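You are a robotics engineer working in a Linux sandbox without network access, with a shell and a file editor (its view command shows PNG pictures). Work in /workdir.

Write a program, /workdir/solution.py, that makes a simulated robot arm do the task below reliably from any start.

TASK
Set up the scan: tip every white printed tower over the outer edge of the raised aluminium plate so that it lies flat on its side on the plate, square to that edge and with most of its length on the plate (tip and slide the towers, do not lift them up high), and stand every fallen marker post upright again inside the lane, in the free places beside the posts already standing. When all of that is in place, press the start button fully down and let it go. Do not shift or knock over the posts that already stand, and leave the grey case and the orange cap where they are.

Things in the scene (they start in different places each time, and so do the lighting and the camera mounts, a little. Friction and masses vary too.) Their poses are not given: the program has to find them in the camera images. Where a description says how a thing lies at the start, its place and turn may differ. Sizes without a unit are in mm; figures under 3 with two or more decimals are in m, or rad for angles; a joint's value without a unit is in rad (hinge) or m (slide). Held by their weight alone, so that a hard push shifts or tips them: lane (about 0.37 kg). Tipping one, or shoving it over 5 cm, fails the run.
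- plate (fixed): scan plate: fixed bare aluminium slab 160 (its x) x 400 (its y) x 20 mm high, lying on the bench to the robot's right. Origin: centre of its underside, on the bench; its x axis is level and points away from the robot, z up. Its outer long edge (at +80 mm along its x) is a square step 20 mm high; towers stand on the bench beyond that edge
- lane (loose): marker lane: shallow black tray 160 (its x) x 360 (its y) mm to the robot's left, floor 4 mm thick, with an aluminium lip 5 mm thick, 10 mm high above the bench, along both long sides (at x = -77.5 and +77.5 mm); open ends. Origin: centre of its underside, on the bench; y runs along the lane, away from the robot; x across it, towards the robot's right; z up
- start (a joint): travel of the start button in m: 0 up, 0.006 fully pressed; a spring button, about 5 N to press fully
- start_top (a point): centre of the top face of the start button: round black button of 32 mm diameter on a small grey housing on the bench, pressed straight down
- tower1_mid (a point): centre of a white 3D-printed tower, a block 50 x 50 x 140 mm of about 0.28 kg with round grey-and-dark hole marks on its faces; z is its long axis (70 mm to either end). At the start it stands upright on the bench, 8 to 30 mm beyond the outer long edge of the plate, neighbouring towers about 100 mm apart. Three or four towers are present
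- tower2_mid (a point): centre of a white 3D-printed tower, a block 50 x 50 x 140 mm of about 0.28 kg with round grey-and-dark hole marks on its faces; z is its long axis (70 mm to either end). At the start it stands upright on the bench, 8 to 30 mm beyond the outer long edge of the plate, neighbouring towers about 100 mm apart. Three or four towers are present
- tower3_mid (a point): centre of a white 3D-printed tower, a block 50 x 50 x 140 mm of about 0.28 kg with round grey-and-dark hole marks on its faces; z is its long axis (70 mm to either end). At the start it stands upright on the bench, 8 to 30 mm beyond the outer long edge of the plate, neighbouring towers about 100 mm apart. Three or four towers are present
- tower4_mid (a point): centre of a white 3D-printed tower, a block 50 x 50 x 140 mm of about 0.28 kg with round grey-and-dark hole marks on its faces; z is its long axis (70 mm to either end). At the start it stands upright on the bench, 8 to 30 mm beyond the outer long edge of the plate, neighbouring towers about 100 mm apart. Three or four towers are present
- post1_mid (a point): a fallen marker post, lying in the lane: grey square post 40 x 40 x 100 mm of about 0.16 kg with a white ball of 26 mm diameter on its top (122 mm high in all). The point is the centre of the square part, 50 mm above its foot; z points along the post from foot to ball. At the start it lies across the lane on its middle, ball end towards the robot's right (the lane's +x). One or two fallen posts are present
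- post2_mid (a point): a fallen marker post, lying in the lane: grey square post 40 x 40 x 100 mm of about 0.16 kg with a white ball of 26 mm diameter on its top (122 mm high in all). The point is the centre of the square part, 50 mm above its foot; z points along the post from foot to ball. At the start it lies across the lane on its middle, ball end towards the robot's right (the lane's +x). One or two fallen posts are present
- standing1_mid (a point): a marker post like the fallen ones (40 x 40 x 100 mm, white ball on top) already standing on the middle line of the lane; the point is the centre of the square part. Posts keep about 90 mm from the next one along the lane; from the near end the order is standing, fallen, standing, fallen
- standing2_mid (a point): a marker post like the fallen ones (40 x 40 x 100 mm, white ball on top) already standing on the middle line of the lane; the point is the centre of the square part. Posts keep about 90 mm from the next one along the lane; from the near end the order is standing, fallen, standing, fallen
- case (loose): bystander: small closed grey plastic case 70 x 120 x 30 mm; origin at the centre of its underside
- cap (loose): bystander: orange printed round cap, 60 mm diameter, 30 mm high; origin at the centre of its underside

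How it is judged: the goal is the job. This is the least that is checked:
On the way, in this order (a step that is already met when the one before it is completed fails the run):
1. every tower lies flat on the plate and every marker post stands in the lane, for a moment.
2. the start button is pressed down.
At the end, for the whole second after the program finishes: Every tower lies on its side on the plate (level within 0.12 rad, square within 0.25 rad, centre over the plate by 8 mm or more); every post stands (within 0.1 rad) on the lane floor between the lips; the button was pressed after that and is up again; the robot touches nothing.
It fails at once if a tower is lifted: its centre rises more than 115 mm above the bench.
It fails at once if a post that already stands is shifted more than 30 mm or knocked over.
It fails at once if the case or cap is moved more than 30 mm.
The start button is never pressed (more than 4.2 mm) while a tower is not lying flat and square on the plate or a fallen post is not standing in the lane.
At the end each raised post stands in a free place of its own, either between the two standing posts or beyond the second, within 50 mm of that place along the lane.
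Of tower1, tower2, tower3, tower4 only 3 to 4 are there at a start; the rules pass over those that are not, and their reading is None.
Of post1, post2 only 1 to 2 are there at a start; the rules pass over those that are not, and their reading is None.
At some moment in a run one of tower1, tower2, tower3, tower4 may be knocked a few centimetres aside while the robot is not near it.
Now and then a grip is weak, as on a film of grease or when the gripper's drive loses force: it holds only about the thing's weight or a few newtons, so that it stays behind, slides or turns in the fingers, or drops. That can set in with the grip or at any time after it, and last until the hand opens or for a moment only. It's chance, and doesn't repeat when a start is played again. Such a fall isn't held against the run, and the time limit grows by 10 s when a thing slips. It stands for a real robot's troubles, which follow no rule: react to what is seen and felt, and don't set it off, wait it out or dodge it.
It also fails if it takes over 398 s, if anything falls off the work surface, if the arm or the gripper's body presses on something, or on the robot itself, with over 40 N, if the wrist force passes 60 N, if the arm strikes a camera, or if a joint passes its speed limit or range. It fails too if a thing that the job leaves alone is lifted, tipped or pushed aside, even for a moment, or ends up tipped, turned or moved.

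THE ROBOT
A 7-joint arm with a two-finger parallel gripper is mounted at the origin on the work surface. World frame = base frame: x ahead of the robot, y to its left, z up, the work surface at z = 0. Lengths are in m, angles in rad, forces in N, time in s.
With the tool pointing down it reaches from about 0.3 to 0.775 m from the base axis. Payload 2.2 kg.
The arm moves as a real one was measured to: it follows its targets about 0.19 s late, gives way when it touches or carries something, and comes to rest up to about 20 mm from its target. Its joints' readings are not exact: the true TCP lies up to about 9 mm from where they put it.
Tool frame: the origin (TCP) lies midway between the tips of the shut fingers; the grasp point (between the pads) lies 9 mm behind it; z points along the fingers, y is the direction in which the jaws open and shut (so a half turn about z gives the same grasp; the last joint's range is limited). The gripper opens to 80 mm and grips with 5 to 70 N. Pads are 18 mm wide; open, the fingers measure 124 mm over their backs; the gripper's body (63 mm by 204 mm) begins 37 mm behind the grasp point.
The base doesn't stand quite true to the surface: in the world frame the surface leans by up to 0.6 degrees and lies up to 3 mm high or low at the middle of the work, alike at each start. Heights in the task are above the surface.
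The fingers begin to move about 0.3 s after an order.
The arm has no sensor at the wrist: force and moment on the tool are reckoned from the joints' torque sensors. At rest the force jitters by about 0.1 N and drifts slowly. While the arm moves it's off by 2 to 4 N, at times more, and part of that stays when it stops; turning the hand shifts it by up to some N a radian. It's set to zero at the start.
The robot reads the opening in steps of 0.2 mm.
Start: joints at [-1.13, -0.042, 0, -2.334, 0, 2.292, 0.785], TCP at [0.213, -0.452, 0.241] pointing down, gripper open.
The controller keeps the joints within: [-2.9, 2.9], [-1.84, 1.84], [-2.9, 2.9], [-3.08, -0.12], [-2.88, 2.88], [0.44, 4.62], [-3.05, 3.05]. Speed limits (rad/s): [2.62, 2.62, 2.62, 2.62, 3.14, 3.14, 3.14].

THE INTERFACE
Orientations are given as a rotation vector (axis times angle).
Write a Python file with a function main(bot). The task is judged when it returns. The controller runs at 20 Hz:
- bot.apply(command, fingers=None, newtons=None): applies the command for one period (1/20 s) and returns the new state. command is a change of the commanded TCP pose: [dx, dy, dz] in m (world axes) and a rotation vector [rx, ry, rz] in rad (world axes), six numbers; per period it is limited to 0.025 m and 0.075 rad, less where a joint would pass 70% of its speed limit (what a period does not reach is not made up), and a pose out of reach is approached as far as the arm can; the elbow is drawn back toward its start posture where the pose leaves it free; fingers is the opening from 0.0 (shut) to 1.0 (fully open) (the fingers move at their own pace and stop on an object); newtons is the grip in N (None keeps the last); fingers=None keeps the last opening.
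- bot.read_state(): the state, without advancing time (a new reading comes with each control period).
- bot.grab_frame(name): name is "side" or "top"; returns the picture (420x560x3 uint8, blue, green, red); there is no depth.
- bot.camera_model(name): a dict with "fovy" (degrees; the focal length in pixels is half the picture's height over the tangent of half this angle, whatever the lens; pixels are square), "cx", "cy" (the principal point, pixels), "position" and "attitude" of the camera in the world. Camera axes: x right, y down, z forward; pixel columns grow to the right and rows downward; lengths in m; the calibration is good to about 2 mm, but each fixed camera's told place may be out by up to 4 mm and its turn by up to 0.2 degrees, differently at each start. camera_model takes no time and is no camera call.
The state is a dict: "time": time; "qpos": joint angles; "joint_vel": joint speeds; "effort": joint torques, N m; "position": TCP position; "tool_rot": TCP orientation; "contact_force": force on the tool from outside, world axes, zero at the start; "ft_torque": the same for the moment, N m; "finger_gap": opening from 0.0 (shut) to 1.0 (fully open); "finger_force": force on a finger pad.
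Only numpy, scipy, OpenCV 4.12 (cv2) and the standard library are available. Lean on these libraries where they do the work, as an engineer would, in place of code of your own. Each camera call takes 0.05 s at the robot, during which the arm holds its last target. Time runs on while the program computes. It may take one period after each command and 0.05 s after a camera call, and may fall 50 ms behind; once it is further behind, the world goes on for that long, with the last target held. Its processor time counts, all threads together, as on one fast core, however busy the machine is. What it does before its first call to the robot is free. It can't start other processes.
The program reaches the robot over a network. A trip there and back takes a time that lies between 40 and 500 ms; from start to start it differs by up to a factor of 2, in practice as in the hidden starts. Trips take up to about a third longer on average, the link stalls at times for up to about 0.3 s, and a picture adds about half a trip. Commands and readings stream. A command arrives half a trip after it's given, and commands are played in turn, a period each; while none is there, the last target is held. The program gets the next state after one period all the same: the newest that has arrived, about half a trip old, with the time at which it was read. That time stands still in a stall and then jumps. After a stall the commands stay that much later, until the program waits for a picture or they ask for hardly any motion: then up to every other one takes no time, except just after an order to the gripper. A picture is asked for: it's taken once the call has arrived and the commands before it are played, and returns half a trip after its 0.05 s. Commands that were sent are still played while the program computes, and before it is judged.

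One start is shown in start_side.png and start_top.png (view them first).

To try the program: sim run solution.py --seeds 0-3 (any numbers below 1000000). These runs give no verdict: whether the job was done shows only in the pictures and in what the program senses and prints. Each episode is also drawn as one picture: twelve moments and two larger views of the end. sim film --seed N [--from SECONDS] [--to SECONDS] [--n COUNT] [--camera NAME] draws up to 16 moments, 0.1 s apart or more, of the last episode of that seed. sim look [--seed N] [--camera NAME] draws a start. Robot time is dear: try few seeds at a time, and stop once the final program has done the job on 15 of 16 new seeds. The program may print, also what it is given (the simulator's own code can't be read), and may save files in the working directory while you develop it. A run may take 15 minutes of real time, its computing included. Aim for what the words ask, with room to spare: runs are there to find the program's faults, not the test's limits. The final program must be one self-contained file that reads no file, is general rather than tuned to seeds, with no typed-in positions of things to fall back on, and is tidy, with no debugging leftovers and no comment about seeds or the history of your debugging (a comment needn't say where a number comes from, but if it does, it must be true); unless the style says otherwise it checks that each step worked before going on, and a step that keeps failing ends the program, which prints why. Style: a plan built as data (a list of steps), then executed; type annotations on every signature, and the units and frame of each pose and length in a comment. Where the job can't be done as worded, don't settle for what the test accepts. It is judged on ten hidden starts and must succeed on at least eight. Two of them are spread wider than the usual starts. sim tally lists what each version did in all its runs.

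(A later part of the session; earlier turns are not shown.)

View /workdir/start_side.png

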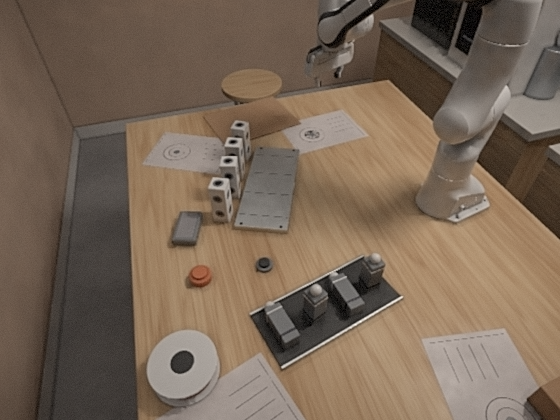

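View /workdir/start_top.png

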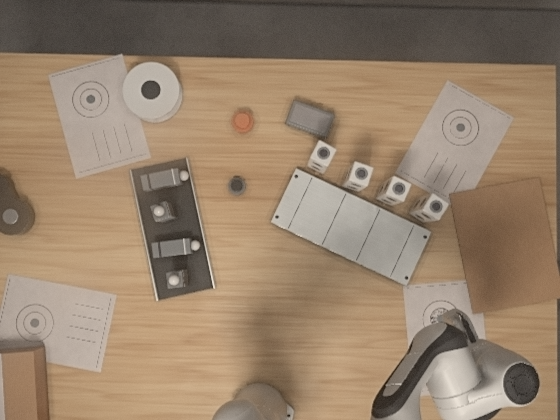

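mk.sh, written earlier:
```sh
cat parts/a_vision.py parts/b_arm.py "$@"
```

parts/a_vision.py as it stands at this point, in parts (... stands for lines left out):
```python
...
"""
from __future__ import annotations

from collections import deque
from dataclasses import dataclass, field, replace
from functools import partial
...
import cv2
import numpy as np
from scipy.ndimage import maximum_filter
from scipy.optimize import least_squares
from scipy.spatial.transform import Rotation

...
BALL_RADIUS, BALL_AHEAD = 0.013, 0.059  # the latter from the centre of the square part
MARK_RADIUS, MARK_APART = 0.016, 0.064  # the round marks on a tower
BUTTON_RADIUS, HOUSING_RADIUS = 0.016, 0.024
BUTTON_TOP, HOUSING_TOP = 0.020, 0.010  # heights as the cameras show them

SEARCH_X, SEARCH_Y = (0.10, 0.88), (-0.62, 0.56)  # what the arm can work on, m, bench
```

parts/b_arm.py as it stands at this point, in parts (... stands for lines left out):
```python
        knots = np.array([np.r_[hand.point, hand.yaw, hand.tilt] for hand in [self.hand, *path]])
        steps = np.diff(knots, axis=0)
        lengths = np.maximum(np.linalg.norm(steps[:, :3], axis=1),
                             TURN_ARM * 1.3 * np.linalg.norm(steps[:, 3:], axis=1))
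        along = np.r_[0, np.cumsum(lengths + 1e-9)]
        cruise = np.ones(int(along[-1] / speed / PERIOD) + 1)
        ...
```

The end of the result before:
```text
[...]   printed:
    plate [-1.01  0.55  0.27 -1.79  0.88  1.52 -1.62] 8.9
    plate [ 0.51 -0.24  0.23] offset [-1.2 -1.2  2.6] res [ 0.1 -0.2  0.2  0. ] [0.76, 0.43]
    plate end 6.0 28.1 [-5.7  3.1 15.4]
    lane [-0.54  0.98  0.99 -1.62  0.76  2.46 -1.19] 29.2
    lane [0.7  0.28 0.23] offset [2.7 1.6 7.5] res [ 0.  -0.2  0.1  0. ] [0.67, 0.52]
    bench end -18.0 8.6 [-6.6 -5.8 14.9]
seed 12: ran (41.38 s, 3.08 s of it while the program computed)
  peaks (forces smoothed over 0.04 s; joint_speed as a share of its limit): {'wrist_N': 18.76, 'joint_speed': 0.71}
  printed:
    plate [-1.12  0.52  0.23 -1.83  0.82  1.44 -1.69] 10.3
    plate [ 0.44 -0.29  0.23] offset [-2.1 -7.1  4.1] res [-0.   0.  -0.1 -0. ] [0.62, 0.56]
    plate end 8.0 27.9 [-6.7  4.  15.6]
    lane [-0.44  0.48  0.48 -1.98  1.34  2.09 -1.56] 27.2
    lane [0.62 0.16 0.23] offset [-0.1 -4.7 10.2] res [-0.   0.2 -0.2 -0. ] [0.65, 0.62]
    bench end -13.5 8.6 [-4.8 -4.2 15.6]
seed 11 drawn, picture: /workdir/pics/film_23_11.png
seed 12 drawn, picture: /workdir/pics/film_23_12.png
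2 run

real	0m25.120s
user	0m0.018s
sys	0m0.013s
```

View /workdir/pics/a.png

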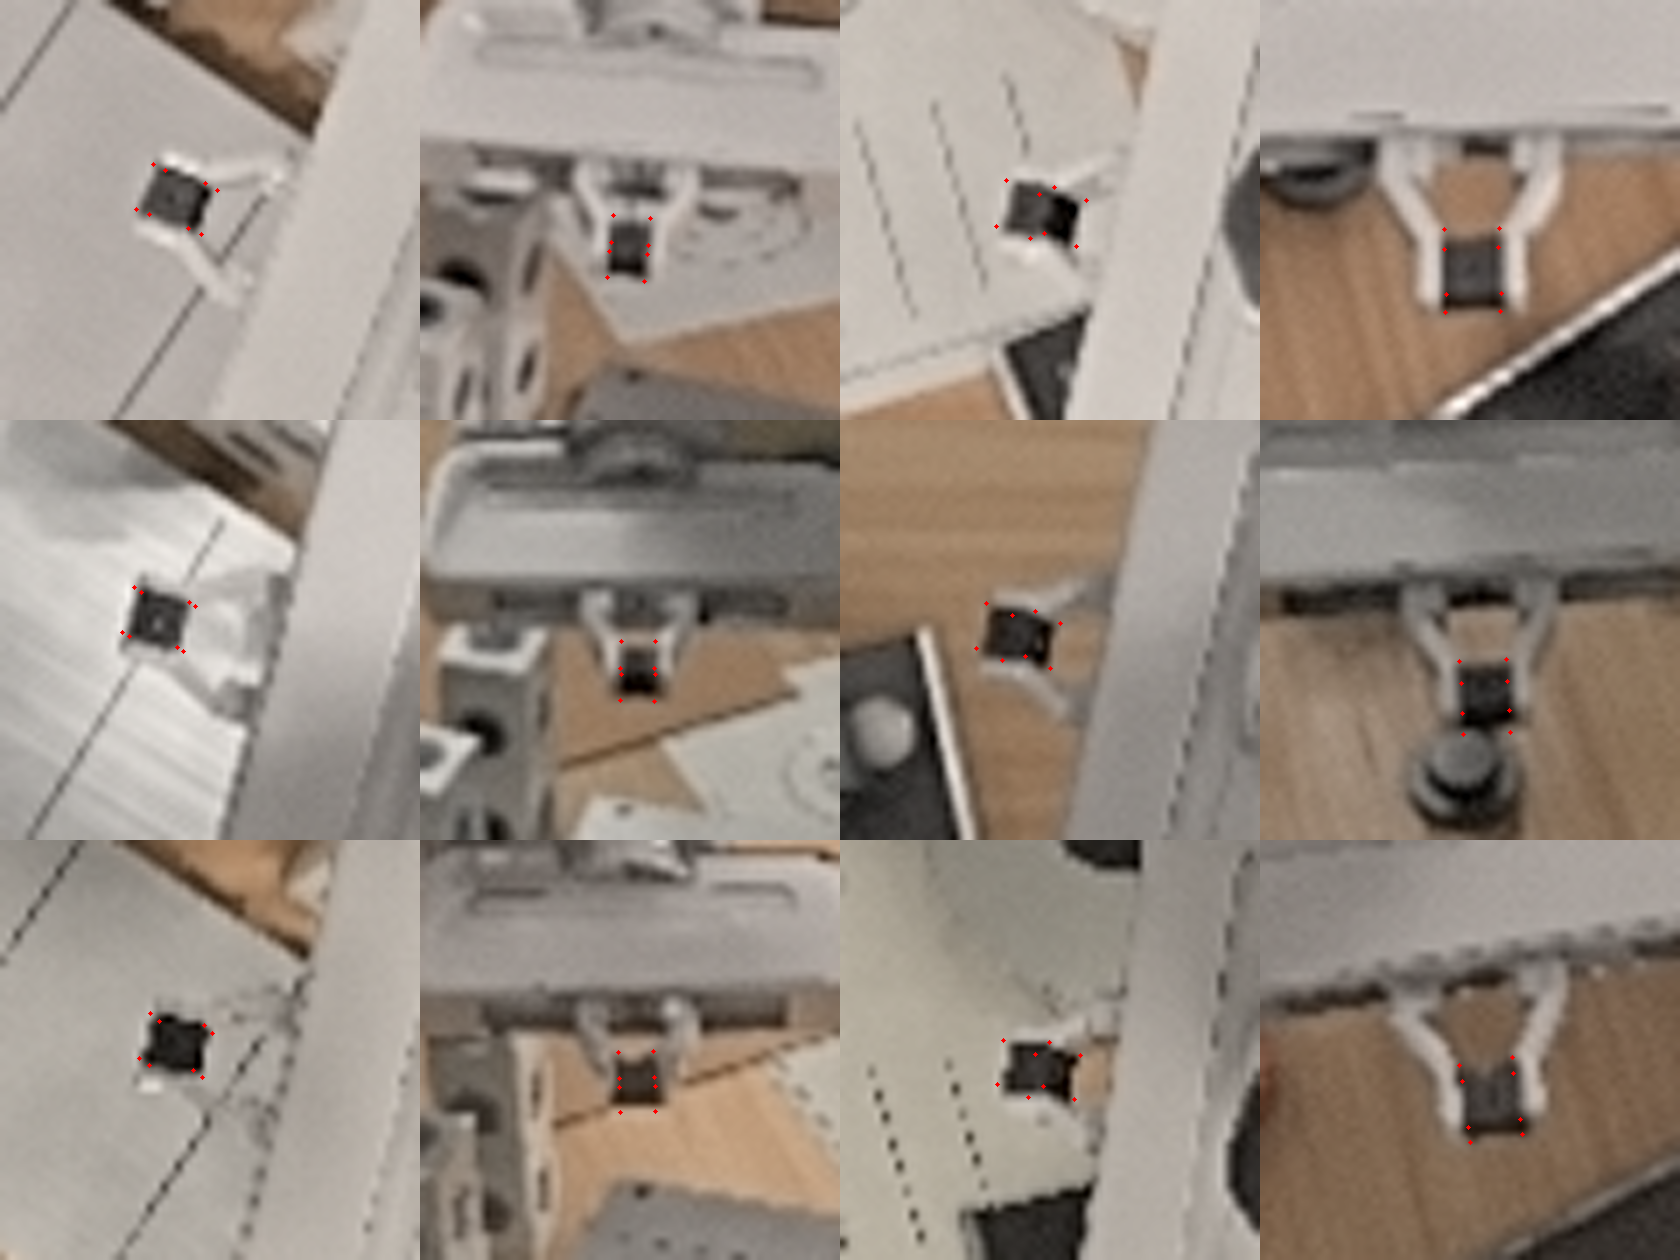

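```bash
cd /workdir; cat > parts/c_paths.py <<'E'

# ------------------------------------------------------------------- clearance and paths

MARGIN = 0.013       # m: room that is enough between the gripper and a thing
FINGER_PLAY = 0.022  # m: how much wider than a thing the jaws open for it
TOWER_GRASP = (0.006, 0.122)  # m: out from a standing tower's axis; up from its foot
POST_GRASP = (0.039, 0.003)   # m: towards the ball; up from a lying post's axis


@dataclass(frozen=True, eq=False)
class Box:
    """A box in the tool frame."""
    centre: Array  # m
    size: Array    # m
    axes: Array = field(default_factory=lambda: np.eye(3))

    def distance(self, points: Array) -> float:
        """The least signed distance (m) to points in the tool frame."""
        beyond = np.abs((points - self.centre) @ self.axes) - self.size / 2
        return float((np.linalg.norm(np.maximum(beyond, 0), axis=1)
                      + np.minimum(beyond.max(axis=1), 0)).min())


def gripper_boxes(gap: float) -> list[Box]:
    """The body, the wrist and the fingers at an opening (m)."""
    parts = [((0, 0, -0.072), (0.063, 0.204, 0.070)), ((0, 0, -0.180), (0.130, 0.130, 0.146))]
    for side in (-1, 1):
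        parts += [((0, side * (gap / 2 + 0.0075), -0.002), (0.018, 0.015, 0.022)),
                  ((0, side * (gap / 2 + 0.011), -0.025), (0.021, 0.022, 0.024))]
    return [Box(np.array(centre), np.array(size)) for centre, size in parts]


def held_box(thing: Thing, grasp: Hand) -> Box:
    """The box that a thing fills when held by a grasp."""
    axes = grasp.turn.as_matrix()
    return Box((thing.centre - grasp.point) @ axes, np.array(thing.model.size), axes.T @ thing.axes)


def surface_points(things: Iterable[Thing]) -> Array:
    """Points (m, bench) on the tops, sides and balls of things."""
    clouds = []
    for thing in things:
        half = np.array(thing.model.size) / 2
        grid = np.array(list(product(*(np.linspace(-h, h, int(h / 0.005) + 2) for h in half))))
        local = grid[(np.abs(grid[:, :2]) == half[:2]).any(axis=1) | (grid[:, 2] == half[2])]
        if thing.model.ball is not None:
            rays = np.array(list(product((-1, -0.4, 0.4, 1), repeat=3)))
            rays *= BALL_RADIUS / np.linalg.norm(rays, axis=1, keepdims=True)
            local = np.vstack([local, thing.model.ball + rays])
        clouds.append(thing.centre + local @ thing.axes.T)
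    return np.vstack(clouds)


def clearance(path: Iterable[Hand], boxes: Sequence[Box], obstacles: Array) -> float:
    """The least distance (m) from the boxes to the obstacle points along a path."""
    return min(box.distance(local) for hand in path
               for local in [(obstacles - hand.point) @ hand.turn.as_matrix()] for box in boxes)


def descent(hand: Hand) -> list[Hand]:
    """Poses on the way straight down to a pose."""
    return [hand.shifted(UP * height) for height in (0.09, 0.06, 0.03, 0.0)]


def carry_path(start: Hand, end: Hand, load: Box, floor: float, obstacles: Array) -> list[Hand]:
    """From start to above end, as low as keeps the load over a floor height (m) and all clear."""
    boxes = [*gripper_boxes(load.size[1]), load]
    corners = load.centre + box_corners(load.size) @ load.axes.T
    path = []
    for share in np.linspace(0, 1, 16):
        hand = Hand(start.point + (end.point - start.point) * share,
                    start.yaw + (end.yaw - start.yaw) * share,
                    start.tilt + (end.tilt - start.tilt) * share)
        hand = hand.at_height(floor - hand.turn.apply(corners)[:, 2].min())
        enough = min(MARGIN, clearance([start, end], boxes, obstacles)) - 0.001
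        while clearance([hand], boxes, obstacles) < enough:
            hand = hand.shifted(UP * 0.003)
        path.append(hand)
    heights = np.array([hand.point[2] for hand in path])
    humped = np.minimum(np.maximum.accumulate(heights), np.maximum.accumulate(heights[::-1])[::-1])
    return [hand.at_height(height) for hand, height in zip(path, humped)]


def tipping_path(tower: Thing, plate: Thing, slot: float) -> list[Hand]:
    """Grasp, slide to the step, roll over it and slide home, at a slot (m, the plate's y).

    The hand stays upright and the tower pivots between the pads, resting on the step.
    """
    out, up = TOWER_GRASP
    yaw = plate.yaw + wrap(tower.yaw - plate.yaw, np.pi / 2)
    path = [Hand(replace(tower, yaw=yaw).at(out, 0, up), yaw)]
    across = TOWER_WIDTH / 2 + out
    for angle in np.linspace(0, np.pi / 2, 19):
        sin, cos = np.sin(angle), np.cos(angle)
        overhang = min((PLATE_TOP - 0.002) / cos, 0.027)  # keeps the foot just off the bench
        x = PLATE_EDGE - (up - overhang) * sin + across * cos
        z = PLATE_TOP + (up - overhang) * cos + across * sin
        path.append(Hand(plate.at(x, slot, z + 0.001 * sin), plate.yaw))
    home = plate.at(0.005 - (up - TOWER_LENGTH / 2), slot, path[-1].point[2])
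    return [*path, Hand(home, plate.yaw)]


def raising_ends(post: Thing, goal: Thing, obstacles: Array) -> tuple[float, Hand, Hand]:
    """The roomiest grasp of a lying post and the pose that stands it at goal, after their room (m).

    The hand leans over the ball, so that its body passes beside the standing posts, and a
    quarter turn about the jaws leaves it leaning the other way.
    """
    ahead, up = POST_GRASP
    yaw = post.yaw + wrap(goal.yaw - post.yaw, np.pi)
    boxes = gripper_boxes(POST_WIDTH + FINGER_PLAY)
    options = []
    for tilt in np.arange(0.55, 1.01, 0.05):
        start = Hand(post.centre + post.axes @ (ahead, 0, up), post.yaw, tilt)
        end = Hand(replace(goal, yaw=yaw).at(-up - 0.008, 0, goal.centre[2] + ahead),
                   yaw, tilt - np.pi / 2 - post.pitch)
        options.append((clearance([*descent(start), end], boxes, obstacles), start, end))
    return max(options, key=lambda option: min(option[0], 1.3 * MARGIN)
               - 0.01 * abs(option[1].tilt - 0.72))


def shifting_ends(thing: Thing, goal: Thing, obstacles: Array) -> tuple[float, Hand, Hand]:
    """The roomiest grasp of a thing and the pose that puts it at goal, after their room (m)."""
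    if thing.model is STANDING_TOWER:  # grasps: x, z (m, thing frame), yaw and tilt (rad)
        grasps = [(0, 0.052, yaw, 0) for yaw in (0, np.pi / 2)]
    elif thing.model is STANDING_POST:
        grasps = [(0, BALL_AHEAD, yaw, 0) for yaw in (0, np.pi / 2)]
    elif thing.model is LYING_TOWER:
        grasps = [(x, 0.008, 0, 0) for x in (0, -0.025, 0.025, -0.05, 0.05)]
    else:
        grasps = [(x, 0.003, 0, tilt) for x in (0, -0.039, 0.039) for tilt in (0, -0.75, 0.75)
                  if x * tilt >= 0 and (tilt <= 0 or x > 0)]
    symmetry = np.pi / 2 if thing.model in (STANDING_TOWER, STANDING_POST) else np.pi
    goal = replace(goal, yaw=thing.yaw + wrap(goal.yaw - thing.yaw, symmetry))
    boxes = gripper_boxes(thing.model.size[1] + FINGER_PLAY)
    options = []
    for x, z, yaw, tilt in grasps:
        start, end = (Hand(at.centre + at.axes @ (x, 0, z), at.yaw + yaw, tilt + at.pitch)
                      for at in (thing, goal))
        options.append((clearance(descent(start) + descent(end), boxes, obstacles), start, end))
    return max(options, key=lambda option: min(option[0], MARGIN))
E
cat > parts/d_job.py <<'E'

# --------------------------------------------------------------------------------- scene

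CAMERAS = ("top", "side")
SLOTS = (0.15, 0.05, -0.05, -0.15)  # m, the plate's y: where the towers are laid


def pair_up(positions: Sequence[float], places: Sequence[float]) -> dict[int, int]:
    """For each place that gets one, the index of its nearest position (m), none used twice."""
    return dict(zip(*linear_sum_assignment(np.subtract.outer(places, positions) ** 2)))


class Scene:
    """What the cameras last showed, with the arm out of the way."""

    def __init__(self, bot: Any) -> None:
        self.bot = bot
        pictures = [bot.grab_frame(name) for name in CAMERAS]
        told = [told_camera(bot.camera_model(name), len(picture))
                for name, picture in zip(CAMERAS, pictures)]
        views = [View.of(camera, picture) for camera, picture in zip(told, pictures)]
        plate, lane = find_slab(views[0], PLATE, -1), find_slab(views[0], LANE, +1)
        views = align_cameras(told, views, [plate, lane], 7.0)
        things = [refine(views, plate), *find_towers(views, plate), *find_posts(views, lane)]
        self.views = align_cameras(told, views, things, 2.0)
        top = self.views[0]
        self.plate, self.lane = refine([top], plate), refine([top], lane)
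        self.bystanders = [find_slab(top, CASE), find_slab(top, CAP)]
        self.button = find_button(self.views, self.lane)
        self.towers = find_towers(self.views, self.plate)
        posts = find_posts(self.views, self.lane)
        self.markers = [post for post in posts if post.model is STANDING_POST]  # to be left alone
        self.posts = [post for post in posts if post.model is LYING_POST]       # to be raised
        if len(self.towers) not in (3, 4) or len(self.markers) != 2 or len(self.posts) not in (1, 2):
            raise StepFailed(f"saw {len(self.towers)} towers, {len(self.markers)} standing posts "
                             f"and {len(self.posts)} fallen posts")
        near, far = sorted(self.lane.local(marker.centre)[1] for marker in self.markers)
        self.places = ((near + far) / 2, far + POST_PITCH)  # m, the lane's y: the free places

    def snap(self) -> list[View]:
        """Fresh views from both cameras."""
        return [View.of(view.camera, self.bot.grab_frame(name))
                for view, name in zip(self.views, CAMERAS)]

    def update(self) -> None:
        """Find the towers and posts again; all of them must be accounted for."""
        self.views = self.snap()
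        towers = find_towers(self.views, self.plate)
        posts = [post for post in find_posts(self.views, self.lane)
                 if not any(overlap(post, marker) for marker in self.markers)]
        if len(towers) < len(self.towers) or len(posts) < len(self.posts):
            raise StepFailed(f"only {len(towers)} of {len(self.towers)} towers and "
                             f"{len(posts)} of {len(self.posts)} posts are to be seen")
        self.towers, self.posts = towers[:len(SLOTS)], posts[:len(self.posts)]

    def obstacles(self, but: Thing) -> Array:
        """Surface points (m, bench) of every loose thing and the button, leaving one out."""
        things = [*self.towers, *self.posts, *self.markers, *self.bystanders, self.button]
        return surface_points(thing for thing in things if thing is not but)

    def tower_for(self, slot: int) -> Thing | None:
        """The tower that belongs in a slot, if any."""
        pairs = pair_up([self.plate.local(tower.centre)[1] for tower in self.towers], SLOTS)
        return self.towers[pairs[slot]] if slot in pairs else None

    def post_for(self, place: int) -> Thing | None:
        """The post that belongs in a free place, if any."""
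        pairs = pair_up([self.lane.local(post.centre)[1] for post in self.posts], self.places)
        return self.posts[pairs[place]] if place in pairs else None

    def tower_lies_well(self, tower: Thing) -> bool:
        """Whether a tower lies flat, square and well over the plate."""
        x, y, _ = self.plate.local(tower.centre)
        return (tower.model is LYING_TOWER and abs(x) < PLATE_EDGE - 0.025 and abs(y) < 0.18
                and abs(tower.centre[2] - PLATE_TOP - TOWER_WIDTH / 2) < 0.010
                and abs(tower.pitch) < 0.12 and abs(wrap(tower.yaw - self.plate.yaw, np.pi)) < 0.15)

    def slot_done(self, slot: int) -> bool:
        """Whether a slot's tower, if it has one, lies well."""
        tower = self.tower_for(slot)
        return tower is None or self.tower_lies_well(tower)

    def place_done(self, place: int) -> bool:
        """Whether a free place's post, if it has one, stands there clear of the lips."""
        post = self.post_for(place)
        if post is None:
            return True
        x, y, _ = self.lane.local(post.centre)
        return (post.model is STANDING_POST and abs(x) < LANE_INSIDE - 0.032
                and abs(y - self.places[place]) < 0.030)


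# -------------------------------------------------------------------------------- skills

PARK = Hand(np.array([0.057, -0.467, 0.23]), -0.67)  # out of both cameras' view of the work
PIVOT_GRIP, FIRM_GRIP = 14.0, 45.0  # N: lets a tower turn between the pads; holds a thing fast


class Job:
    """The skills that the plan is made of."""

    def __init__(self, arm: Arm, scene: Scene) -> None:
        self.arm, self.scene = arm, scene
        self.offsets: dict[Model, Array] = {}  # the arm's offset (m) at the plate and the lane
        self.pressed = False

    def approach(self, hand: Hand, gap: float) -> None:
        """Go to above a pose, opening the jaws to a gap (m) on the way."""
        self.arm.gap = gap
        self.arm.travel(hand)
        self.arm.settle(0.003)

    def withdraw(self) -> None:
        """Let go, rise, and leave the cameras a clear view."""
        arm = self.arm
        if arm.gap == 0 and arm.opening() > 0.01:
            arm.set_fingers(min(arm.opening() + FINGER_PLAY, FULL_GAP), arm.newtons)
        if arm.hand.point[2] < 0.17:
            arm.follow([arm.hand.at_height(0.19)], BRISK)
        arm.travel(PARK)
        arm.wait(0.3)

    def press_down(self, newtons: float, depth: float) -> list[tuple[float, float]]:
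        """Creep down until the tool meets a force (N), by a depth (m) at most.

        Returns the heights (m) of the grasp point and the forces (N) on the way.
        """
        arm = self.arm
        rest, lowest = arm.force()[2], arm.grasp_point()[2] - depth
        record = []
        for _ in range(round((depth + 0.040) / CREEP / PERIOD)):
            arm.tick(arm.hand.shifted(-UP * CREEP * PERIOD))
            record.append((arm.grasp_point()[2], arm.force()[2] - rest))
            if record[-1][1] > newtons:
                return record
            if record[-1][0] < lowest:
                break
        raise StepFailed("nothing met the hand on its way down")

    def sight_hand(self, site: Thing) -> None:
        """Measure the arm's offset near a thing by showing the shut pads to both cameras."""
        arm, views = self.arm, self.scene.views
        window = np.array(list(product(range(-12, 13, 3), repeat=2)))  # px
        levels = [np.median(view.channels[..., 0]) for view in views]

        def merit(point: Array) -> float:
            darkest = min(view.sample(view.camera.project(point) + window)[:, 0].min() - level
                          for view, level in zip(views, levels))
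            return min(darkest, -0.15) - np.linalg.norm((point - site.centre)[:2])

        point = max((np.r_[site.centre[:2] + step, PARK.point[2]]
                     for step in product(np.arange(-0.12, 0.121, 0.02), repeat=2)),
                    key=lambda point: merit(point) + np.random.uniform(0, 0.02))
        away = point - views[1].camera.position
        arm.offset = np.zeros(3)
        self.approach(Hand(point, np.arctan2(away[1], away[0]), 1.2), 0.0)
        arm.wait(0.5)
        views = self.scene.snap()
        arm.wait(PERIOD)
        point, turn = arm.grasp_point(), arm.measured()[1]
        pixels, scores = zip(*(find_pads(view, point, turn) for view in views))
        fit = least_squares(lambda offset: np.concatenate(
            [view.camera.project(point - offset) - pixel for view, pixel in zip(views, pixels)]),
            np.zeros(3))
        dbg('offset', (fit.x * 1e3).round(1), np.round(scores, 2), np.abs(fit.fun).max().round(2), arm.state['qpos'].round(2))
        if min(scores) < 0.25 or np.abs(fit.fun).max() > 0.8 or np.linalg.norm(fit.x) > 0.025:
            raise StepFailed("the cameras do not agree on where the pads are")
        arm.offset = fit.x

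    def calibrate_at_plate(self) -> None:
        """Measure the arm's offset at the plate: by sight, and its height by touch."""
        arm, plate = self.arm, self.scene.plate
        self.sight_hand(plate)
        contact = PLATE_TOP + TIP_AHEAD
        above = Hand(plate.at(0, 0, contact + 0.016), plate.yaw)
        arm.travel(above)
        arm.guarded([above], BRISK)
        arm.settle(0.003)
        height, _ = self.press_down(6.0, 0.030)[-1]
        dbg('touch', round((height - contact) * 1e3, 1))
        self.offsets[PLATE] = arm.offset + UP * (height - contact)

    def calibrate_at_lane(self) -> None:
        """Measure the arm's offset at the lane."""
        self.sight_hand(self.scene.lane)
        self.offsets[LANE] = self.arm.offset

    def take(self, thing: Thing, grasp: Hand, newtons: float) -> Callable[[], None]:
        """Grip a thing with a force (N); returns a check that it is still held."""
        arm = self.arm
        width = 2 * BALL_RADIUS if thing.model is STANDING_POST else thing.model.size[1]
        self.pressed = False
        self.approach(grasp, width + FINGER_PLAY)
        if thing.model is STANDING_TOWER:
            before, now = (support(views[1], thing) for views in (self.scene.views, self.scene.snap()))
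            dbg('still there', round(before, 2), round(now, 2))
            if now < 0.5 * before:
                raise StepFailed("the tower has moved since it was seen")
        arm.guarded([grasp.shifted(UP * 0.015)], 0.09)
        arm.guarded([grasp], SLOW)
        arm.settle()
        dbg('at grasp', (arm.error(arm.trail[-1]) * 1e3).round(1), arm.force().round(1), arm.state['qpos'].round(2))
        arm.set_fingers(0.0, newtons)
        dbg('gripped', round(arm.opening() * 1e3, 1), round(arm.state['finger_force'], 1), arm.force().round(1))
        SNAP(arm, 'grip')

        def check() -> None:
            if abs(arm.opening() - width) > 0.006:
                raise StepFailed(f"the {thing.model.name} is not held: the jaws are "
                                 f"{arm.opening() * 1000:.0f} mm apart")
            if np.linalg.norm(arm.force()) > FORCE_LIMIT:
                raise StepFailed(f"the {thing.model.name} is jammed")

        check()
        return check

    def set_down(self, path: Sequence[Hand], end: Hand, held: Callable[[], None]) -> None:
        """Carry what is held along a path and lower it at the end pose until it rests."""
        arm = self.arm
        arm.follow([*path, end.shifted(UP * 0.008)], 0.06, watch=held)
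        arm.settle()
        held()
        SNAP(arm, 'carried')
        height, _ = self.press_down(4.0, 0.018)[-1]
        dbg('set down', round((height - end.point[2]) * 1e3, 1), (arm.error(arm.trail[-1]) * 1e3).round(1), arm.state['qpos'].round(2))
        arm.follow([arm.hand.shifted(UP * 0.004)], SLOW, gain=0.0)

    def shift(self, thing: Thing, goal: Thing, floor: float, least_room: float) -> None:
        """Move a thing to a goal, its underside at a floor height (m) on the way."""
        obstacles = self.scene.obstacles(but=thing)
        room, start, end = shifting_ends(thing, goal, obstacles)
        dbg('shift', thing.model.name, round(room, 3))
        if room < least_room:
            raise StepFailed(f"there is no room to grip the {thing.model.name}")
        path = carry_path(start, end, held_box(thing, start), floor, obstacles)
        if thing.model.ball is None and max(hand.point[2] for hand in path) > start.point[2] + 0.035:
            raise StepFailed("the tower cannot be moved without lifting it high")
        start, *path, end = unwound([start, *path, end])
        self.set_down(path, end, self.take(thing, start, FIRM_GRIP))

    def shift_tower(self, slot: int) -> None:
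        """Bring a slot's tower into line: before the step if it stands, on the plate if it lies."""
        plate, tower = self.scene.plate, self.scene.tower_for(slot)
        if tower.model is STANDING_TOWER:
            centre, floor = plate.at(PLATE_EDGE + 0.045, SLOTS[slot], TOWER_LENGTH / 2), 0.005
        else:
            centre, floor = plate.at(0.005, SLOTS[slot], PLATE_TOP + TOWER_WIDTH / 2), PLATE_TOP + 0.006
        self.shift(tower, Thing(tower.model, centre, plate.yaw), floor, -0.008)

    def lay_tower(self, slot: int) -> None:
        """Tip a slot's tower onto the plate, or first make the room for that."""
        scene, tower = self.scene, self.scene.tower_for(slot)
        self.arm.offset = self.offsets[PLATE]
        if tower.model is LYING_TOWER:
            return self.shift_tower(slot)
        path = tipping_path(tower, scene.plate, SLOTS[slot])
        room = clearance(path, gripper_boxes(TOWER_WIDTH + FINGER_PLAY), scene.obstacles(but=tower))
        dbg('tip room', round(room, 3))
        if room < 0.002:
            astray = {other: abs(scene.plate.local(scene.tower_for(other).centre)[1] - SLOTS[other])
                      for other in (slot - 1, slot, slot + 1) if scene.tower_for(other)}
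            return self.shift_tower(max(astray, key=astray.get))
        grasp, *path = unwound(path)
        held = self.take(tower, grasp, PIVOT_GRIP)
        self.arm.follow(path, SLOW, watch=held)
        self.arm.wait(0.4)
        dbg('tipped', (self.arm.error(self.arm.trail[-1]) * 1e3).round(1), self.arm.force().round(1))

    def raise_post(self, place: int) -> None:
        """Stand a free place's post there, or first move it to where it can be gripped."""
        scene, post, lane = self.scene, self.scene.post_for(place), self.scene.lane
        self.arm.offset = self.offsets[LANE]
        floor = LANE.size[2] + 0.004

        def in_place(model: Model) -> Thing:
            return Thing(model, lane.at(0, scene.places[place], LANE_FLOOR + model.size[2] / 2), lane.yaw)

        if post.model is STANDING_POST:
            return self.shift(post, in_place(STANDING_POST), floor, 0.005)
        flat = abs(post.pitch) < 0.1 and abs(lane.local(post.centre)[0]) < LANE_INSIDE - POST_LENGTH / 2
        obstacles = scene.obstacles(but=post)
        if flat:
            post = Thing(LYING_POST, post.at(0, 0, LANE_FLOOR + POST_WIDTH / 2), post.yaw)
        room, start, end = raising_ends(post, in_place(STANDING_POST), obstacles)
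        dbg('raise room', round(room, 4), round(start.tilt, 2))
        if room < 0.006:
            return self.shift(scene.post_for(place), in_place(LYING_POST), floor, 0.005)
        path = carry_path(start, end, held_box(post, start), floor, obstacles)
        start, *path, end = unwound([start, *path, end])
        self.set_down(path, end, self.take(post, start, FIRM_GRIP))

    def press_button(self) -> None:
        """Press the start button onto its stop with the shut fingers."""
        arm, scene = self.arm, self.scene
        arm.offset = (self.offsets[PLATE] + self.offsets[LANE]) / 2
        point = scene.button.at(0, 0, BUTTON_TOP + TIP_AHEAD)
        obstacles, boxes = scene.obstacles(but=scene.button), gripper_boxes(0.0)
        hand = max((Hand(point - UP * 0.008, yaw) for yaw in np.arange(0, np.pi, 0.2)),
                   key=lambda hand: clearance([hand], boxes, obstacles))
        above, = unwound([hand.at_height(point[2] + 0.015)])
        self.approach(above, 0.0)
        arm.guarded([above], BRISK)
        arm.settle()
        record = np.array(self.press_down(13.0, 0.035))
        arm.wait(0.3)
        dbg('button', [(round(h * 1e3, 1), round(f, 1)) for h, f in record[::5].tolist()])
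        self.pressed = True


# ---------------------------------------------------------------------------------- plan

ATTEMPTS = 5  # of a step, before the program gives up


@dataclass(frozen=True)
class Step:
    """A step of the plan: what to do, and how to tell that it is done."""
    name: str
    act: Callable[[], None]
    done: Callable[[], bool]


def build_plan(job: Job) -> list[Step]:
    """The job as a list of steps."""
    scene = job.scene
    return [
        Step("calibrate at the plate", job.calibrate_at_plate, lambda: PLATE in job.offsets),
        *(Step(f"lay the tower of slot {slot + 1}", partial(job.lay_tower, slot),
               partial(scene.slot_done, slot)) for slot in range(len(SLOTS))),
        Step("calibrate at the lane", job.calibrate_at_lane, lambda: LANE in job.offsets),
        *(Step(f"raise the post of place {place + 1}", partial(job.raise_post, place),
               partial(scene.place_done, place)) for place in range(len(scene.places))),
        Step("press the start button", job.press_button, lambda: job.pressed),
    ]


def persist(look: Callable[[], Any]) -> Any:
    """The result of a look, repeated if it fails."""
    for _ in range(2):
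        try:
            return look()
        except StepFailed as trouble:
            print(f"looking again: {trouble}")
    return look()


def execute(plan: Sequence[Step], job: Job) -> None:
    """Do the first step that is not done and look again, until all are done."""
    attempts: Counter[str] = Counter()
    while step := next((step for step in plan if not step.done()), None):
        attempts[step.name] += 1
        if attempts[step.name] > ATTEMPTS:
            raise StepFailed(f"could not {step.name} in {ATTEMPTS} attempts")
        print(f"{job.arm.state['time']:5.1f} s: {step.name}")
        try:
            step.act()
        except StepFailed as trouble:
            print(f"         went wrong: {trouble}")
        job.withdraw()
        persist(job.scene.update)
        SHOW(job)


def main(bot: Any) -> None:
    """Do the job, or print why it was given up."""
    arm = Arm(bot)
    arm.travel(PARK)
    arm.wait(0.3)
    try:
        job = Job(arm, persist(partial(Scene, bot)))
        execute(build_plan(job), job)
        print(f"{arm.state['time']:5.1f} s: done")
    except StepFailed as trouble:
        print(f"gave up: {trouble}")
E
cat > parts/z_dbg.py <<'E'

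import pickle
LOG=[]; REC=[]
def dbg(*a): print('      .',*a)
class Tap:
    def __init__(s,bot): s.b=bot
    def __getattr__(s,n): return getattr(s.b,n)
    def grab_frame(s,n):
        p=s.b.grab_frame(n); REC.append((s.b.read_state()['time'],n,p)); return p
def SNAP(arm,name):
    if name=='carried':
        for n in CAMERAS: arm.bot.grab_frame(n)
JOB=[]
def SHOW(job):
    s=job.scene; JOB[:]=[job]
    f=lambda r,t:f"{t.model.name[0]}({r.local(t.centre)[0]*1e3:.0f},{r.local(t.centre)[1]*1e3:.0f},{t.centre[2]*1e3:.0f} y{wrap(t.yaw-r.yaw,np.pi/2 if t.model.name[0]=='s' else np.pi):.2f}"+(f" p{t.pitch:.2f}" if abs(t.pitch)>.03 else "")+f" {support(s.views[0],t)*10:.0f}/{support(s.views[1],t)*10:.0f})"
    print('      =',*[f(s.plate,t) for t in sorted(s.towers,key=lambda t:-s.plate.local(t.centre)[1])],'|',*[f(s.lane,t) for t in s.posts])
_main=main
def main(bot):
    try: _main(Tap(bot))
    finally:
        key=int(bot.camera_model('top')['position'][0]*1e6)
        pickle.dump(dict(log=LOG,rec=REC,told={n:bot.camera_model(n) for n in CAMERAS},cams=[v.camera.__dict__ for v in JOB[0].scene.views] if JOB else None),open(f'/workdir/data/r_{key}.pkl','wb')); print('key',key)
E
sed -i 's/from collections import deque/from collections import Counter, deque/; s/from scipy.optimize import least_squares/from scipy.optimize import least_squares, linear_sum_assignment/; s/0.1, AIR)/0.1, True)/; /^AIR = /d; s/BUTTON_TOP, HOUSING_TOP = 0.020, 0.010/BUTTON_TOP, HOUSING_TOP = 0.022, 0.012/' parts/a_vision.py
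sed -i 's/TURN_ARM \* 1.3 \* np/1.6 * TURN_ARM * np/' parts/b_arm.py
sh mk.sh parts/c_paths.py parts/d_job.py parts/z_dbg.py > dev.py; time sim run dev.py --seeds 12
```

```text
seed 12: ran (233.11 s, 17.19 s of it while the program computed)
  peaks (forces smoothed over 0.04 s; joint_speed as a share of its limit): {'wrist_N': 16.62, 'joint_speed': 0.64}
  printed:
      1.6 s: calibrate at the plate
          . offset [-2.7 -8.8  4.6] [0.6  0.57] 0.08 [-1.14  0.46  0.3  -1.92  0.82  1.54  1.49]
          . touch 3.7
          = s(116,154,70 y0.11 9/8) s(127,55,70 y0.10 9/8) s(180,2,70 y-0.11 7/8) s(117,-150,70 y-0.01 8/9) | l(-8,-35,22 y0.03 9/7) l(-2,140,22 y0.07 p-0.03 8/6)
     24.0 s: lay the tower of slot 1
          . tip room 0.013
          . still there 0.77 0.76
          . at grasp [ 1.3 -0.4  0.1 -0.1 -0.2  0.9] [-1.  -0.8  0.2] [-0.35  0.58  0.04 -1.77 -0.03  2.35  0.93]
          . gripped 49.6 14.0 [-0.5 -0.2  0. ]
          . tipped [-3.3 -0.   6.8 -3.1 -6.2  1.5] [-1.  -1.  -1.9]
          = l(6,146,44 y-0.03 8/8) s(127,55,70 y0.10 9/9) s(180,2,70 y-0.07 7/8) s(117,-151,70 y-0.00 8/9) | l(-8,-35,22 y0.02 9/7) l(-2,140,21 y0.07 8/6)
     49.0 s: lay the tower of slot 2
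          . tip room 0.006
          . still there 0.85 0.85
          . at grasp [ 1.  -0.5  0.8 -0.5 -1.1 -0.5] [-1.1 -0.5 -0.4] [-0.49  0.57  0.03 -1.79 -0.02  2.36  0.78]
          . gripped 49.8 13.9 [-1.4  0.   0. ]
          . tipped [-3.7  1.7  7.6 -3.6 -5.9  2.3] [-0.4 -1.3 -1.4]
          = l(6,146,45 y-0.03 p-0.04 7/9) l(6,46,45 y-0.04 p0.05 7/7) s(180,2,70 y-0.09 7/8) s(117,-150,70 y-0.01 8/9) | l(-8,-35,22 y0.03 9/7) l(-2,140,21 y0.07 8/6)
     74.3 s: lay the tower of slot 3
          . tip room 0.014
          . still there 0.81 0.82
          . at grasp [ 1.2 -0.7  0.2 -0.2  0.8 -1.6] [-1.8  0.2  1.1] [-0.57  0.71  0.03 -1.54 -0.02  2.25  0.89]
          . gripped 49.6 14.0 [-2.1  0.6 -0. ]
          . tipped [-3.7  2.7  6.7 -5.3 -4.7  1.2] [-1.4  0.8 -1.1]
          = l(6,146,45 y-0.03 p-0.04 7/8) l(6,47,45 y-0.04 p-0.05 7/8) l(6,-52,46 y-0.03 p0.04 7/7) s(117,-151,70 y-0.01 8/9) | l(-8,-35,22 y0.03 9/7) l(-2,140,22 y0.07 8/6)
     99.8 s: lay the tower of slot 4
          . tip room 0.015
          . still there 0.87 0.86
          . at grasp [ 1.  -1.   0.4 -0.6  1.5 -0.1] [-1.3 -0.9  0.4] [-0.8   0.58  0.03 -1.77 -0.02  2.35  0.58]
          . gripped 49.8 13.9 [-1.9  0.1 -0.3]
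          . tipped [-2.2  3.2  7.4 -5.  -2.4  2.7] [-0.9 -0.6  1.4]
          = l(6,146,45 y-0.03 p0.04 7/8) l(6,46,45 y-0.04 p0.05 7/8) l(6,-52,46 y-0.04 p-0.04 7/8) l(5,-152,46 y-0.05 p0.04 7/8) | l(-8,-35,22 y0.02 9/7) l(-2,140,21 y0.08 p-0.03 8/6)
    123.1 s: calibrate at the lane
          . offset [-1.3  0.   4. ] [0.58 0.6 ] 0.21 [-0.57 -1.11  1.6  -2.7   2.84  2.31  2.15]
          = l(6,146,44 y-0.03 p0.04 7/8) l(6,47,45 y-0.04 p-0.05 7/8) l(6,-52,46 y-0.04 p-0.05 7/8) l(4,-152,47 y-0.05 p0.05 7/8) | l(-8,-35,22 y0.03 9/7) l(-2,140,21 y0.07 8/6)
    138.9 s: raise the post of place 1
          . raise room 0.0096 0.9
          . at grasp [-0.3 -1.3 -0.3  1.5  0.8 -1.9] [-0.   1.  -0.4] [-0.05  0.58  0.32 -2.26  1.18  2.34 -1.88]
          . gripped 39.5 45.0 [ 0.6  0.4 -0.8]
          . set down 4.6 [ -1.1   0.4 -11.2  15.3   5.2  -1.3] [ 0.96  0.44 -0.21 -2.14 -0.58  2.1   0.16]
          = l(6,146,44 y-0.03 p-0.04 7/8) l(6,46,45 y-0.04 p0.05 7/8) l(6,-52,46 y-0.04 p-0.04 7/8) l(5,-152,46 y-0.04 p-0.05 7/8) | s(6,-46,54 y-0.01 8/8) l(-2,140,22 y0.07 p-0.03 8/6)
    171.1 s: raise the post of place 2
          . raise room 0.0174 0.7
          . at grasp [-2.  -0.8  0.5 -1.8  4.4 -4.3] [-0.1 -0.   0.1] [-0.05  0.9   0.39 -1.65  0.57  2.35 -1.33]
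          . gripped 39.5 44.8 [0.7 0.5 0.1]
          . set down 4.5 [  0.8   0.6 -15.1  13.    3.1   1.2] [ 0.95  0.95 -0.36 -1.35 -0.5   1.8  -0.11]
          = l(6,146,45 y-0.03 p0.04 7/8) l(6,47,45 y-0.04 p-0.05 7/8) l(6,-52,46 y-0.03 p0.04 7/8) l(5,-152,47 y-0.05 p0.05 7/8) | s(6,-46,54 y-0.00 8/8) s(-15,131,54 y0.03 7/7)
    206.8 s: press the start button
          . button [(45.6, 0.1), (43.5, -0.4), (42.4, -0.2), (40.0, 0.4), (37.3, -1.3), (34.8, -0.4), (32.7, 1.2), (32.3, 1.4), (30.8, 3.1), (29.8, 3.1), (28.3, 4.8), (27.3, 5.7), (26.9, 8.1), (26.9, 9.1), (26.8, 10.6), (26.7, 12.2)]
          = l(6,146,45 y-0.03 p-0.04 7/8) l(6,47,45 y-0.04 p0.05 7/8) l(6,-52,46 y-0.04 p-0.04 6/8) l(5,-152,47 y-0.05 p-0.05 7/8) | s(6,-46,54 y-0.01 8/8) s(-15,131,54 y-0.01 7/8)
    229.2 s: done
    key 431817
seed 12 drawn, picture: /workdir/pics/film_24_12.png
1 run

real	2m23.999s
user	0m0.019s
sys	0m0.018s
```

View /workdir/pics/film_24_12.png

```bash
cd /workdir; sim tally | tail -3; cat > plot.py <<'E'
import sys,pickle,numpy as np
from scipy.spatial.transform import Rotation as R
D=pickle.load(open(f'data/r_{sys.argv[1]}.pkl','rb')); a,b,k=map(float,sys.argv[2:5])
np.set_printoptions(suppress=True,linewidth=200)
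L=D['log']
for i,(p,r,trim,g,s) in enumerate(L):
    if a<=s['time']<=b and i%int(k)==0:
        E=np.array([np.r_[q[0]-s['position'],(R.from_rotvec(q[1])*R.from_rotvec(s['tool_rot']).inv()).as_rotvec()] for q in L[max(0,i-14):i+1]])
        j=np.linalg.norm(E*[1,1,1,.2,.2,.2],axis=1).argmin()
        print(f"{s['time']:.1f}",(s['position']*1e3).round().astype(int),'lag',len(E)-1-j,'e',(E[j]*1e3).round().astype(int),'trim',(trim[:3]*1e3).round().astype(int),'F',s['contact_force'].round().astype(int),f"g{s['finger_gap']*80:.0f} f{s['finger_force']:.0f}",s['qpos'].round(1) if len(sys.argv)>5 else '')
E
python3 plot.py 431817 143 163 8; python3 plot.py 431817 33 42 10
```

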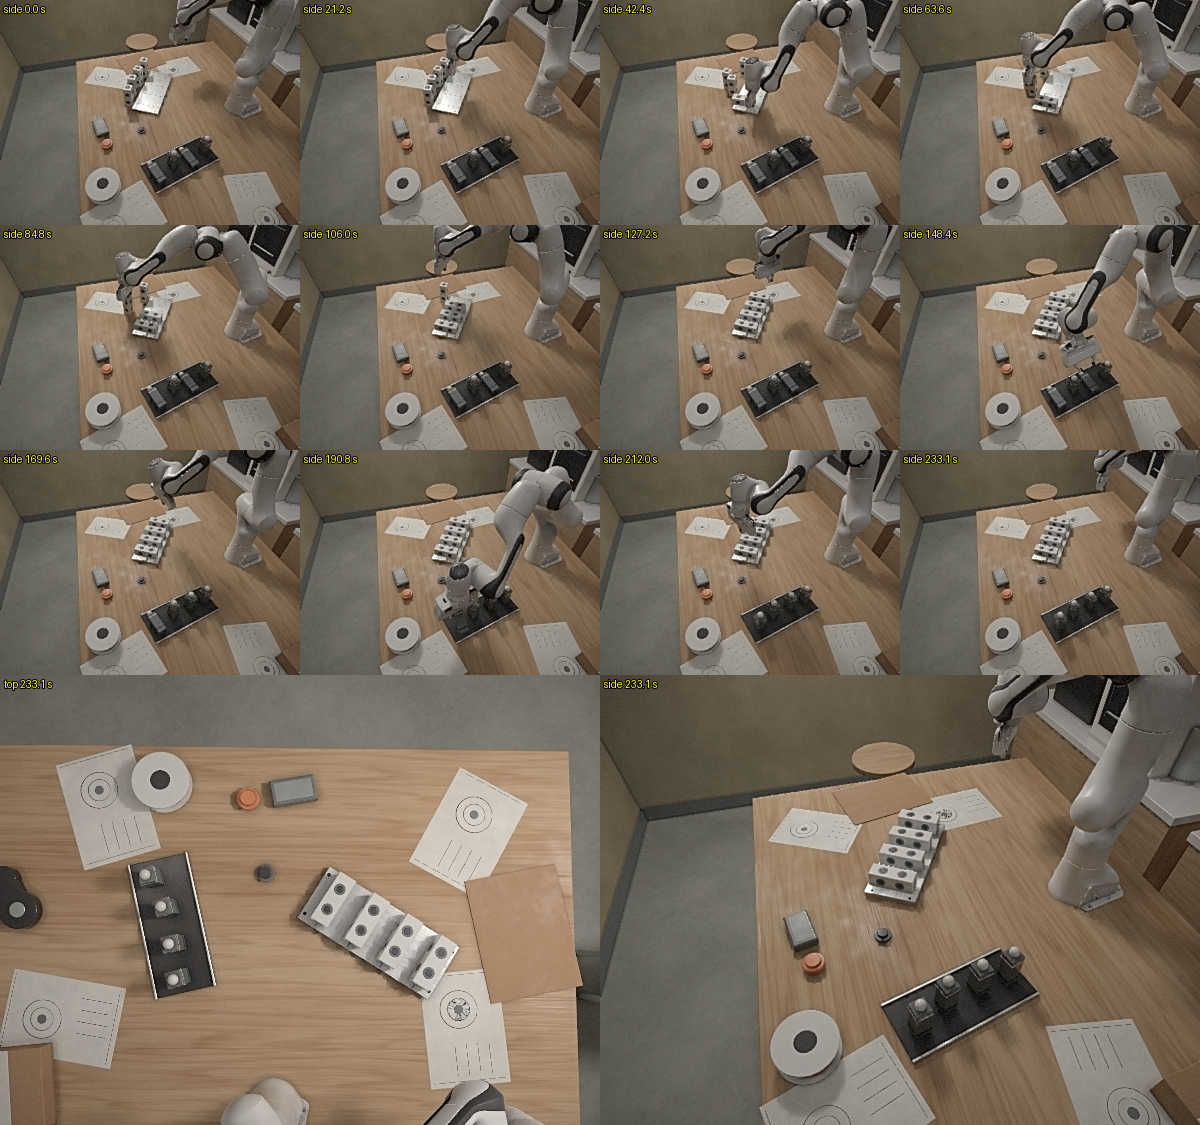

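```text
version 5, exp2.py: 3 runs, on seeds 0,11-12; peak wrist force 19 N, highest fall 0 mm, largest shift of a thing to be left alone 0 mm
version 6, dev.py: 1 runs, on seeds 12; peak wrist force 17 N, highest fall 0 mm, largest shift of a thing to be left alone 0 mm
The program as it stands hasn't run.
143.2 [ 338 -344  227] lag 8 e [ -1   5  -2 -21 -29  27] trim [ -9   5 -11] F [-1 -1  1] g62 f0 
143.6 [ 414 -253  229] lag 9 e [ -7  -6  -3  -4 -12  -3] trim [ -9   5 -11] F [ 1 -1  0] g62 f0 
143.9 [ 461 -147  228] lag 9 e [ -2  -5  -1  11 -11   9] trim [ -9   5 -11] F [ 1 -1 -1] g62 f0 
144.4 [481 -27 226] lag 9 e [  5  -8   0  13 -12   4] trim [ -9   5 -11] F [1 0 0] g62 f0 
144.8 [475  92 227] lag 9 e [ 8 -6  0 12 -8  3] trim [ -9   5 -11] F [1 0 0] g62 f0 
145.2 [443 197 228] lag 9 e [ 8  0  0 17 -4 18] trim [ -9   5 -11] F [0 0 1] g62 f0 
145.6 [428 237 227] lag 12 e [ 7  0  2 15  1 14] trim [ -6   5 -11] F [0 1 0] g62 f0 
145.9 [431 235 228] lag 14 e [ 1  7  0  6  4 24] trim [ -3  10 -10] F [ 1  2 -1] g62 f0 
146.3 [434 240 229] lag 14 e [-2  2 -1 -9  2  9] trim [ -4  14 -10] F [1 1 0] g62 f0 
146.8 [435 245 229] lag 14 e [ -2  -3  -1 -13  -1  -2] trim [ -5  13 -11] F [-1  0  1] g62 f0 
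147.2 [433 246 224] lag 10 e [ -1  -4   1 -15  -4 -11] trim [ -6  11 -11] F [2 1 1] g62 f0 
147.6 [430 242 189] lag 10 e [  3   0   1 -15 -17 -27] trim [ -5  10 -11] F [-1  0  0] g62 f0 
148.0 [430 241 153] lag 10 e [  2   1   1  -6 -11 -17] trim [ -4  10 -10] F [-1  1  1] g62 f0 
148.4 [429 241 119] lag 10 e [ 3  1  0  1 -2 -3] trim [ -2  11 -10] F [ 0  0 -3] g62 f0 
148.8 [430 241  86] lag 11 e [2 1 2 1 2 4] trim [ -1  12 -10] F [0 1 1] g62 f0 
149.2 [433 242  52] lag 11 e [ 0  0 -1 -2 -1  3] trim [  0  12 -10] F [0 0 0] g62 f0 
149.6 [436 243  46] lag 14 e [-3 -1 -5 -4 -2  4] trim [ -1  12 -12] F [0 1 1] g62 f0 
150.0 [433 242  32] lag 12 e [-1  0  0  4  0 -2] trim [ -3  12 -15] F [0 0 0] g62 f0 
150.3 [432 244  27] lag 14 e [ 0 -2 -1  5  0 -5] trim [ -4  11 -16] F [0 2 0] g62 f0 
150.8 [432 244  26] lag 14 e [ 0 -1  0  2  1 -2] trim [ -4  10 -17] F [0 1 0] g62 f0 
151.2 [433 242  25] lag 14 e [-1  0  1 -2  1  2] trim [ -4  10 -17] F [ 0  1 -1] g62 f0 
151.6 [433 242  25] lag 14 e [-1  0  1 -4  1  4] trim [ -4  10 -17] F [ 1  1 -1] g45 f0 
151.9 [434 243  25] lag 14 e [-1  0  1 -5  2  7] trim [ -4  10 -17] F [ 1  0 -1] g40 f45 
152.4 [434 243  25] lag 14 e [-2 -1  1 -6  2  9] trim [ -5   9 -16] F [ 0  0 -1] g40 f45 
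152.8 [435 244  27] lag 14 e [-3 -2  0 -5 10  7] trim [ -6   9 -15] F [ 1  1 -1] g40 f45 
153.2 [441 246  48] lag 14 e [-9 -3  0  5 27 -2] trim [-10   7 -11] F [ 2  1 -2] g40 f45 
153.6 [435 248  67] lag 13 e [ -4  -4   1   5  14 -12] trim [-14   6  -7] F [-1  1 -1] g40 f45 
153.9 [429 249  79] lag 11 e [  1  -2   0   1  -4 -14] trim [-15   4  -6] F [ 0  2 -1] g40 f45 
154.4 [425 247  84] lag 10 e [  4   0  -1   2 -12 -10] trim [-14   3  -6] F [ 1  2 -1] g40 f45 
154.8 [426 247  87] lag 10 e [  3   2  -1   6 -11  -5] trim [-12   4  -6] F [ 1  0 -1] g40 f45 
155.2 [427 249  89] lag 9 e [ 1  1  0  0 -9 -2] trim [-10   5  -6] F [-1  0 -2] g40 f45 
155.6 [427 251  91] lag 9 e [ 0  1  1  0 -6 -2] trim [-10   5  -6] F [ 2  1 -2] g40 f45 
156.0 [427 252  92] lag 8 e [-1  0  0 -2 -6 -2] trim [-11   6  -6] F [ 0  0 -2] g40 f45 
156.3 [426 254  93] lag 8 e [ 0  0  1  1 -5 -2] trim [-11   6  -5] F [ 1  2 -2] g40 f45 
156.8 [425 255  95] lag 7 e [ 0  1  0 -2 -1 -1] trim [-11   6  -5] F [ 1  1 -2] g40 f45 
157.2 [424 256  95] lag 7 e [ 0  1  0 -6 10  0] trim [-11   7  -5] F [ 0  0 -2] g40 f45 
157.6 [421 257  94] lag 8 e [ 2  0  1 -4 25 -1] trim [-11   7  -5] F [ 1  0 -2] g40 f45 
157.9 [417 258  95] lag 8 e [ 5  1  1 -5 12 -3] trim [-9  8 -5] F [ 1  1 -1] g40 f45 
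158.3 [417 259 101] lag 8 e [ 4  1 -3 -6 -3 -4] trim [-6  8 -5] F [ 0  0 -1] g40 f45 
158.8 [418 260 106] lag 8 e [ 3  1 -7 -5 -9 -3] trim [-4  9 -8] F [ 2  1 -1] g40 f45 
159.2 [419 262 105] lag 9 e [ 1  0 -4  5 -8 -2] trim [ -2  10 -11] F [-2  2  0] g40 f45 
159.6 [420 264 101] lag 9 e [ 0  0  0  3 -7 -1] trim [ -2   9 -13] F [-1  1 -1] g40 f45 
160.0 [420 265  99] lag 9 e [-1 -1  2  1 -6 -1] trim [ -2   9 -12] F [0 1 0] g40 f45 
160.4 [419 266  99] lag 9 e [-1  0  2 -1 -5  0] trim [ -3   9 -10] F [-1  2 -1] g40 f45 
160.8 [417 267 100] lag 9 e [ 0  0  1 -1 -5  0] trim [-3  9 -9] F [ 0  1 -1] g40 f45 
161.2 [417 269  98] lag 9 e [ 0 -1  0 -2 -3 -1] trim [-3  9 -9] F [ 1  0 -1] g40 f45 
162.4 [418 269  97] lag 4 e [-2  0  0  5  2  0] trim [-3  8 -9] F [-1  2 -1] g40 f45 
162.8 [418 268  96] lag 10 e [-1  0  0  9  2  0] trim [-3  8 -9] F [0 1 0] g40 f45 
33.2 [ 632 -206  137] lag 14 e [-1  0  0  2  1 12] trim [0 2 3] F [-2 -1 -1] g72 f0 
33.8 [ 630 -205  124] lag 13 e [ 1 -1  0  1  3 12] trim [1 2 3] F [-1  0 -1] g72 f0 
34.2 [ 629 -205  124] lag 14 e [ 1  0 -2  0  3  1] trim [2 1 1] F [-1  0  0] g72 f0 
34.8 [ 629 -205  122] lag 14 e [ 2  0 -1  0  0 -4] trim [ 3  1 -1] F [0 0 0] g72 f0 
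35.2 [ 628 -205  120] lag 14 e [ 2 -1  1 -1 -3 -2] trim [ 5  0 -1] F [ 0 -2  0] g72 f0 
35.8 [ 629 -205  120] lag 14 e [ 2 -1  1 -1 -2  0] trim [ 7 -1  0] F [ 0 -1  0] g72 f0 
36.2 [ 630 -206  122] lag 14 e [0 0 0 0 1 1] trim [ 8 -1  1] F [-1  0  0] g72 f0 
36.8 [ 631 -206  122] lag 14 e [-1  0  0  1  3  2] trim [ 8 -1  1] F [-1  0  0] g60 f0 
37.2 [ 632 -206  122] lag 14 e [-1  0  0  1  3  1] trim [ 8 -1  0] F [0 0 0] g50 f14 
37.8 [ 632 -206  122] lag 10 e [-1  0  0  0  3  3] trim [ 7 -1  0] F [ 0 -1  2] g50 f14 
38.2 [ 632 -207  122] lag 14 e [-5  2  0 -5  6  4] trim [5 0 0] F [-1  0  2] g50 f14 
38.8 [ 623 -204  122] lag 14 e [ -4  -1   2  -1   5 -26] trim [-1  2  1] F [-2  1  9] g50 f14 
39.2 [ 601 -191  124] lag 13 e [-1 -1  3  0  6 -7] trim [-6  3  4] F [ 0 -2  1] g50 f14 
39.8 [ 575 -176  118] lag 9 e [-2  1  5 -3 -5  3] trim [-8  3  7] F [ 1  0 -2] g50 f14 
40.2 [ 556 -166  111] lag 9 e [ 0  1  2 -3 -4  4] trim [-9  4 10] F [ 0 -1 -1] g50 f14 
40.8 [ 540 -156  100] lag 9 e [ 1  1 -1 -1  0  3] trim [-9  5 10] F [ 1  0 -2] g50 f14 
41.2 [ 525 -147   86] lag 9 e [ 2  0 -3 -1  1  3] trim [-8  5  8] F [ 1 -1  0] g50 f14 
41.7 [ 512 -140   73] lag 11 e [ 6 -2 -4 -1  2  2] trim [-4  4  6] F [-1  0  1] g50 f14
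```

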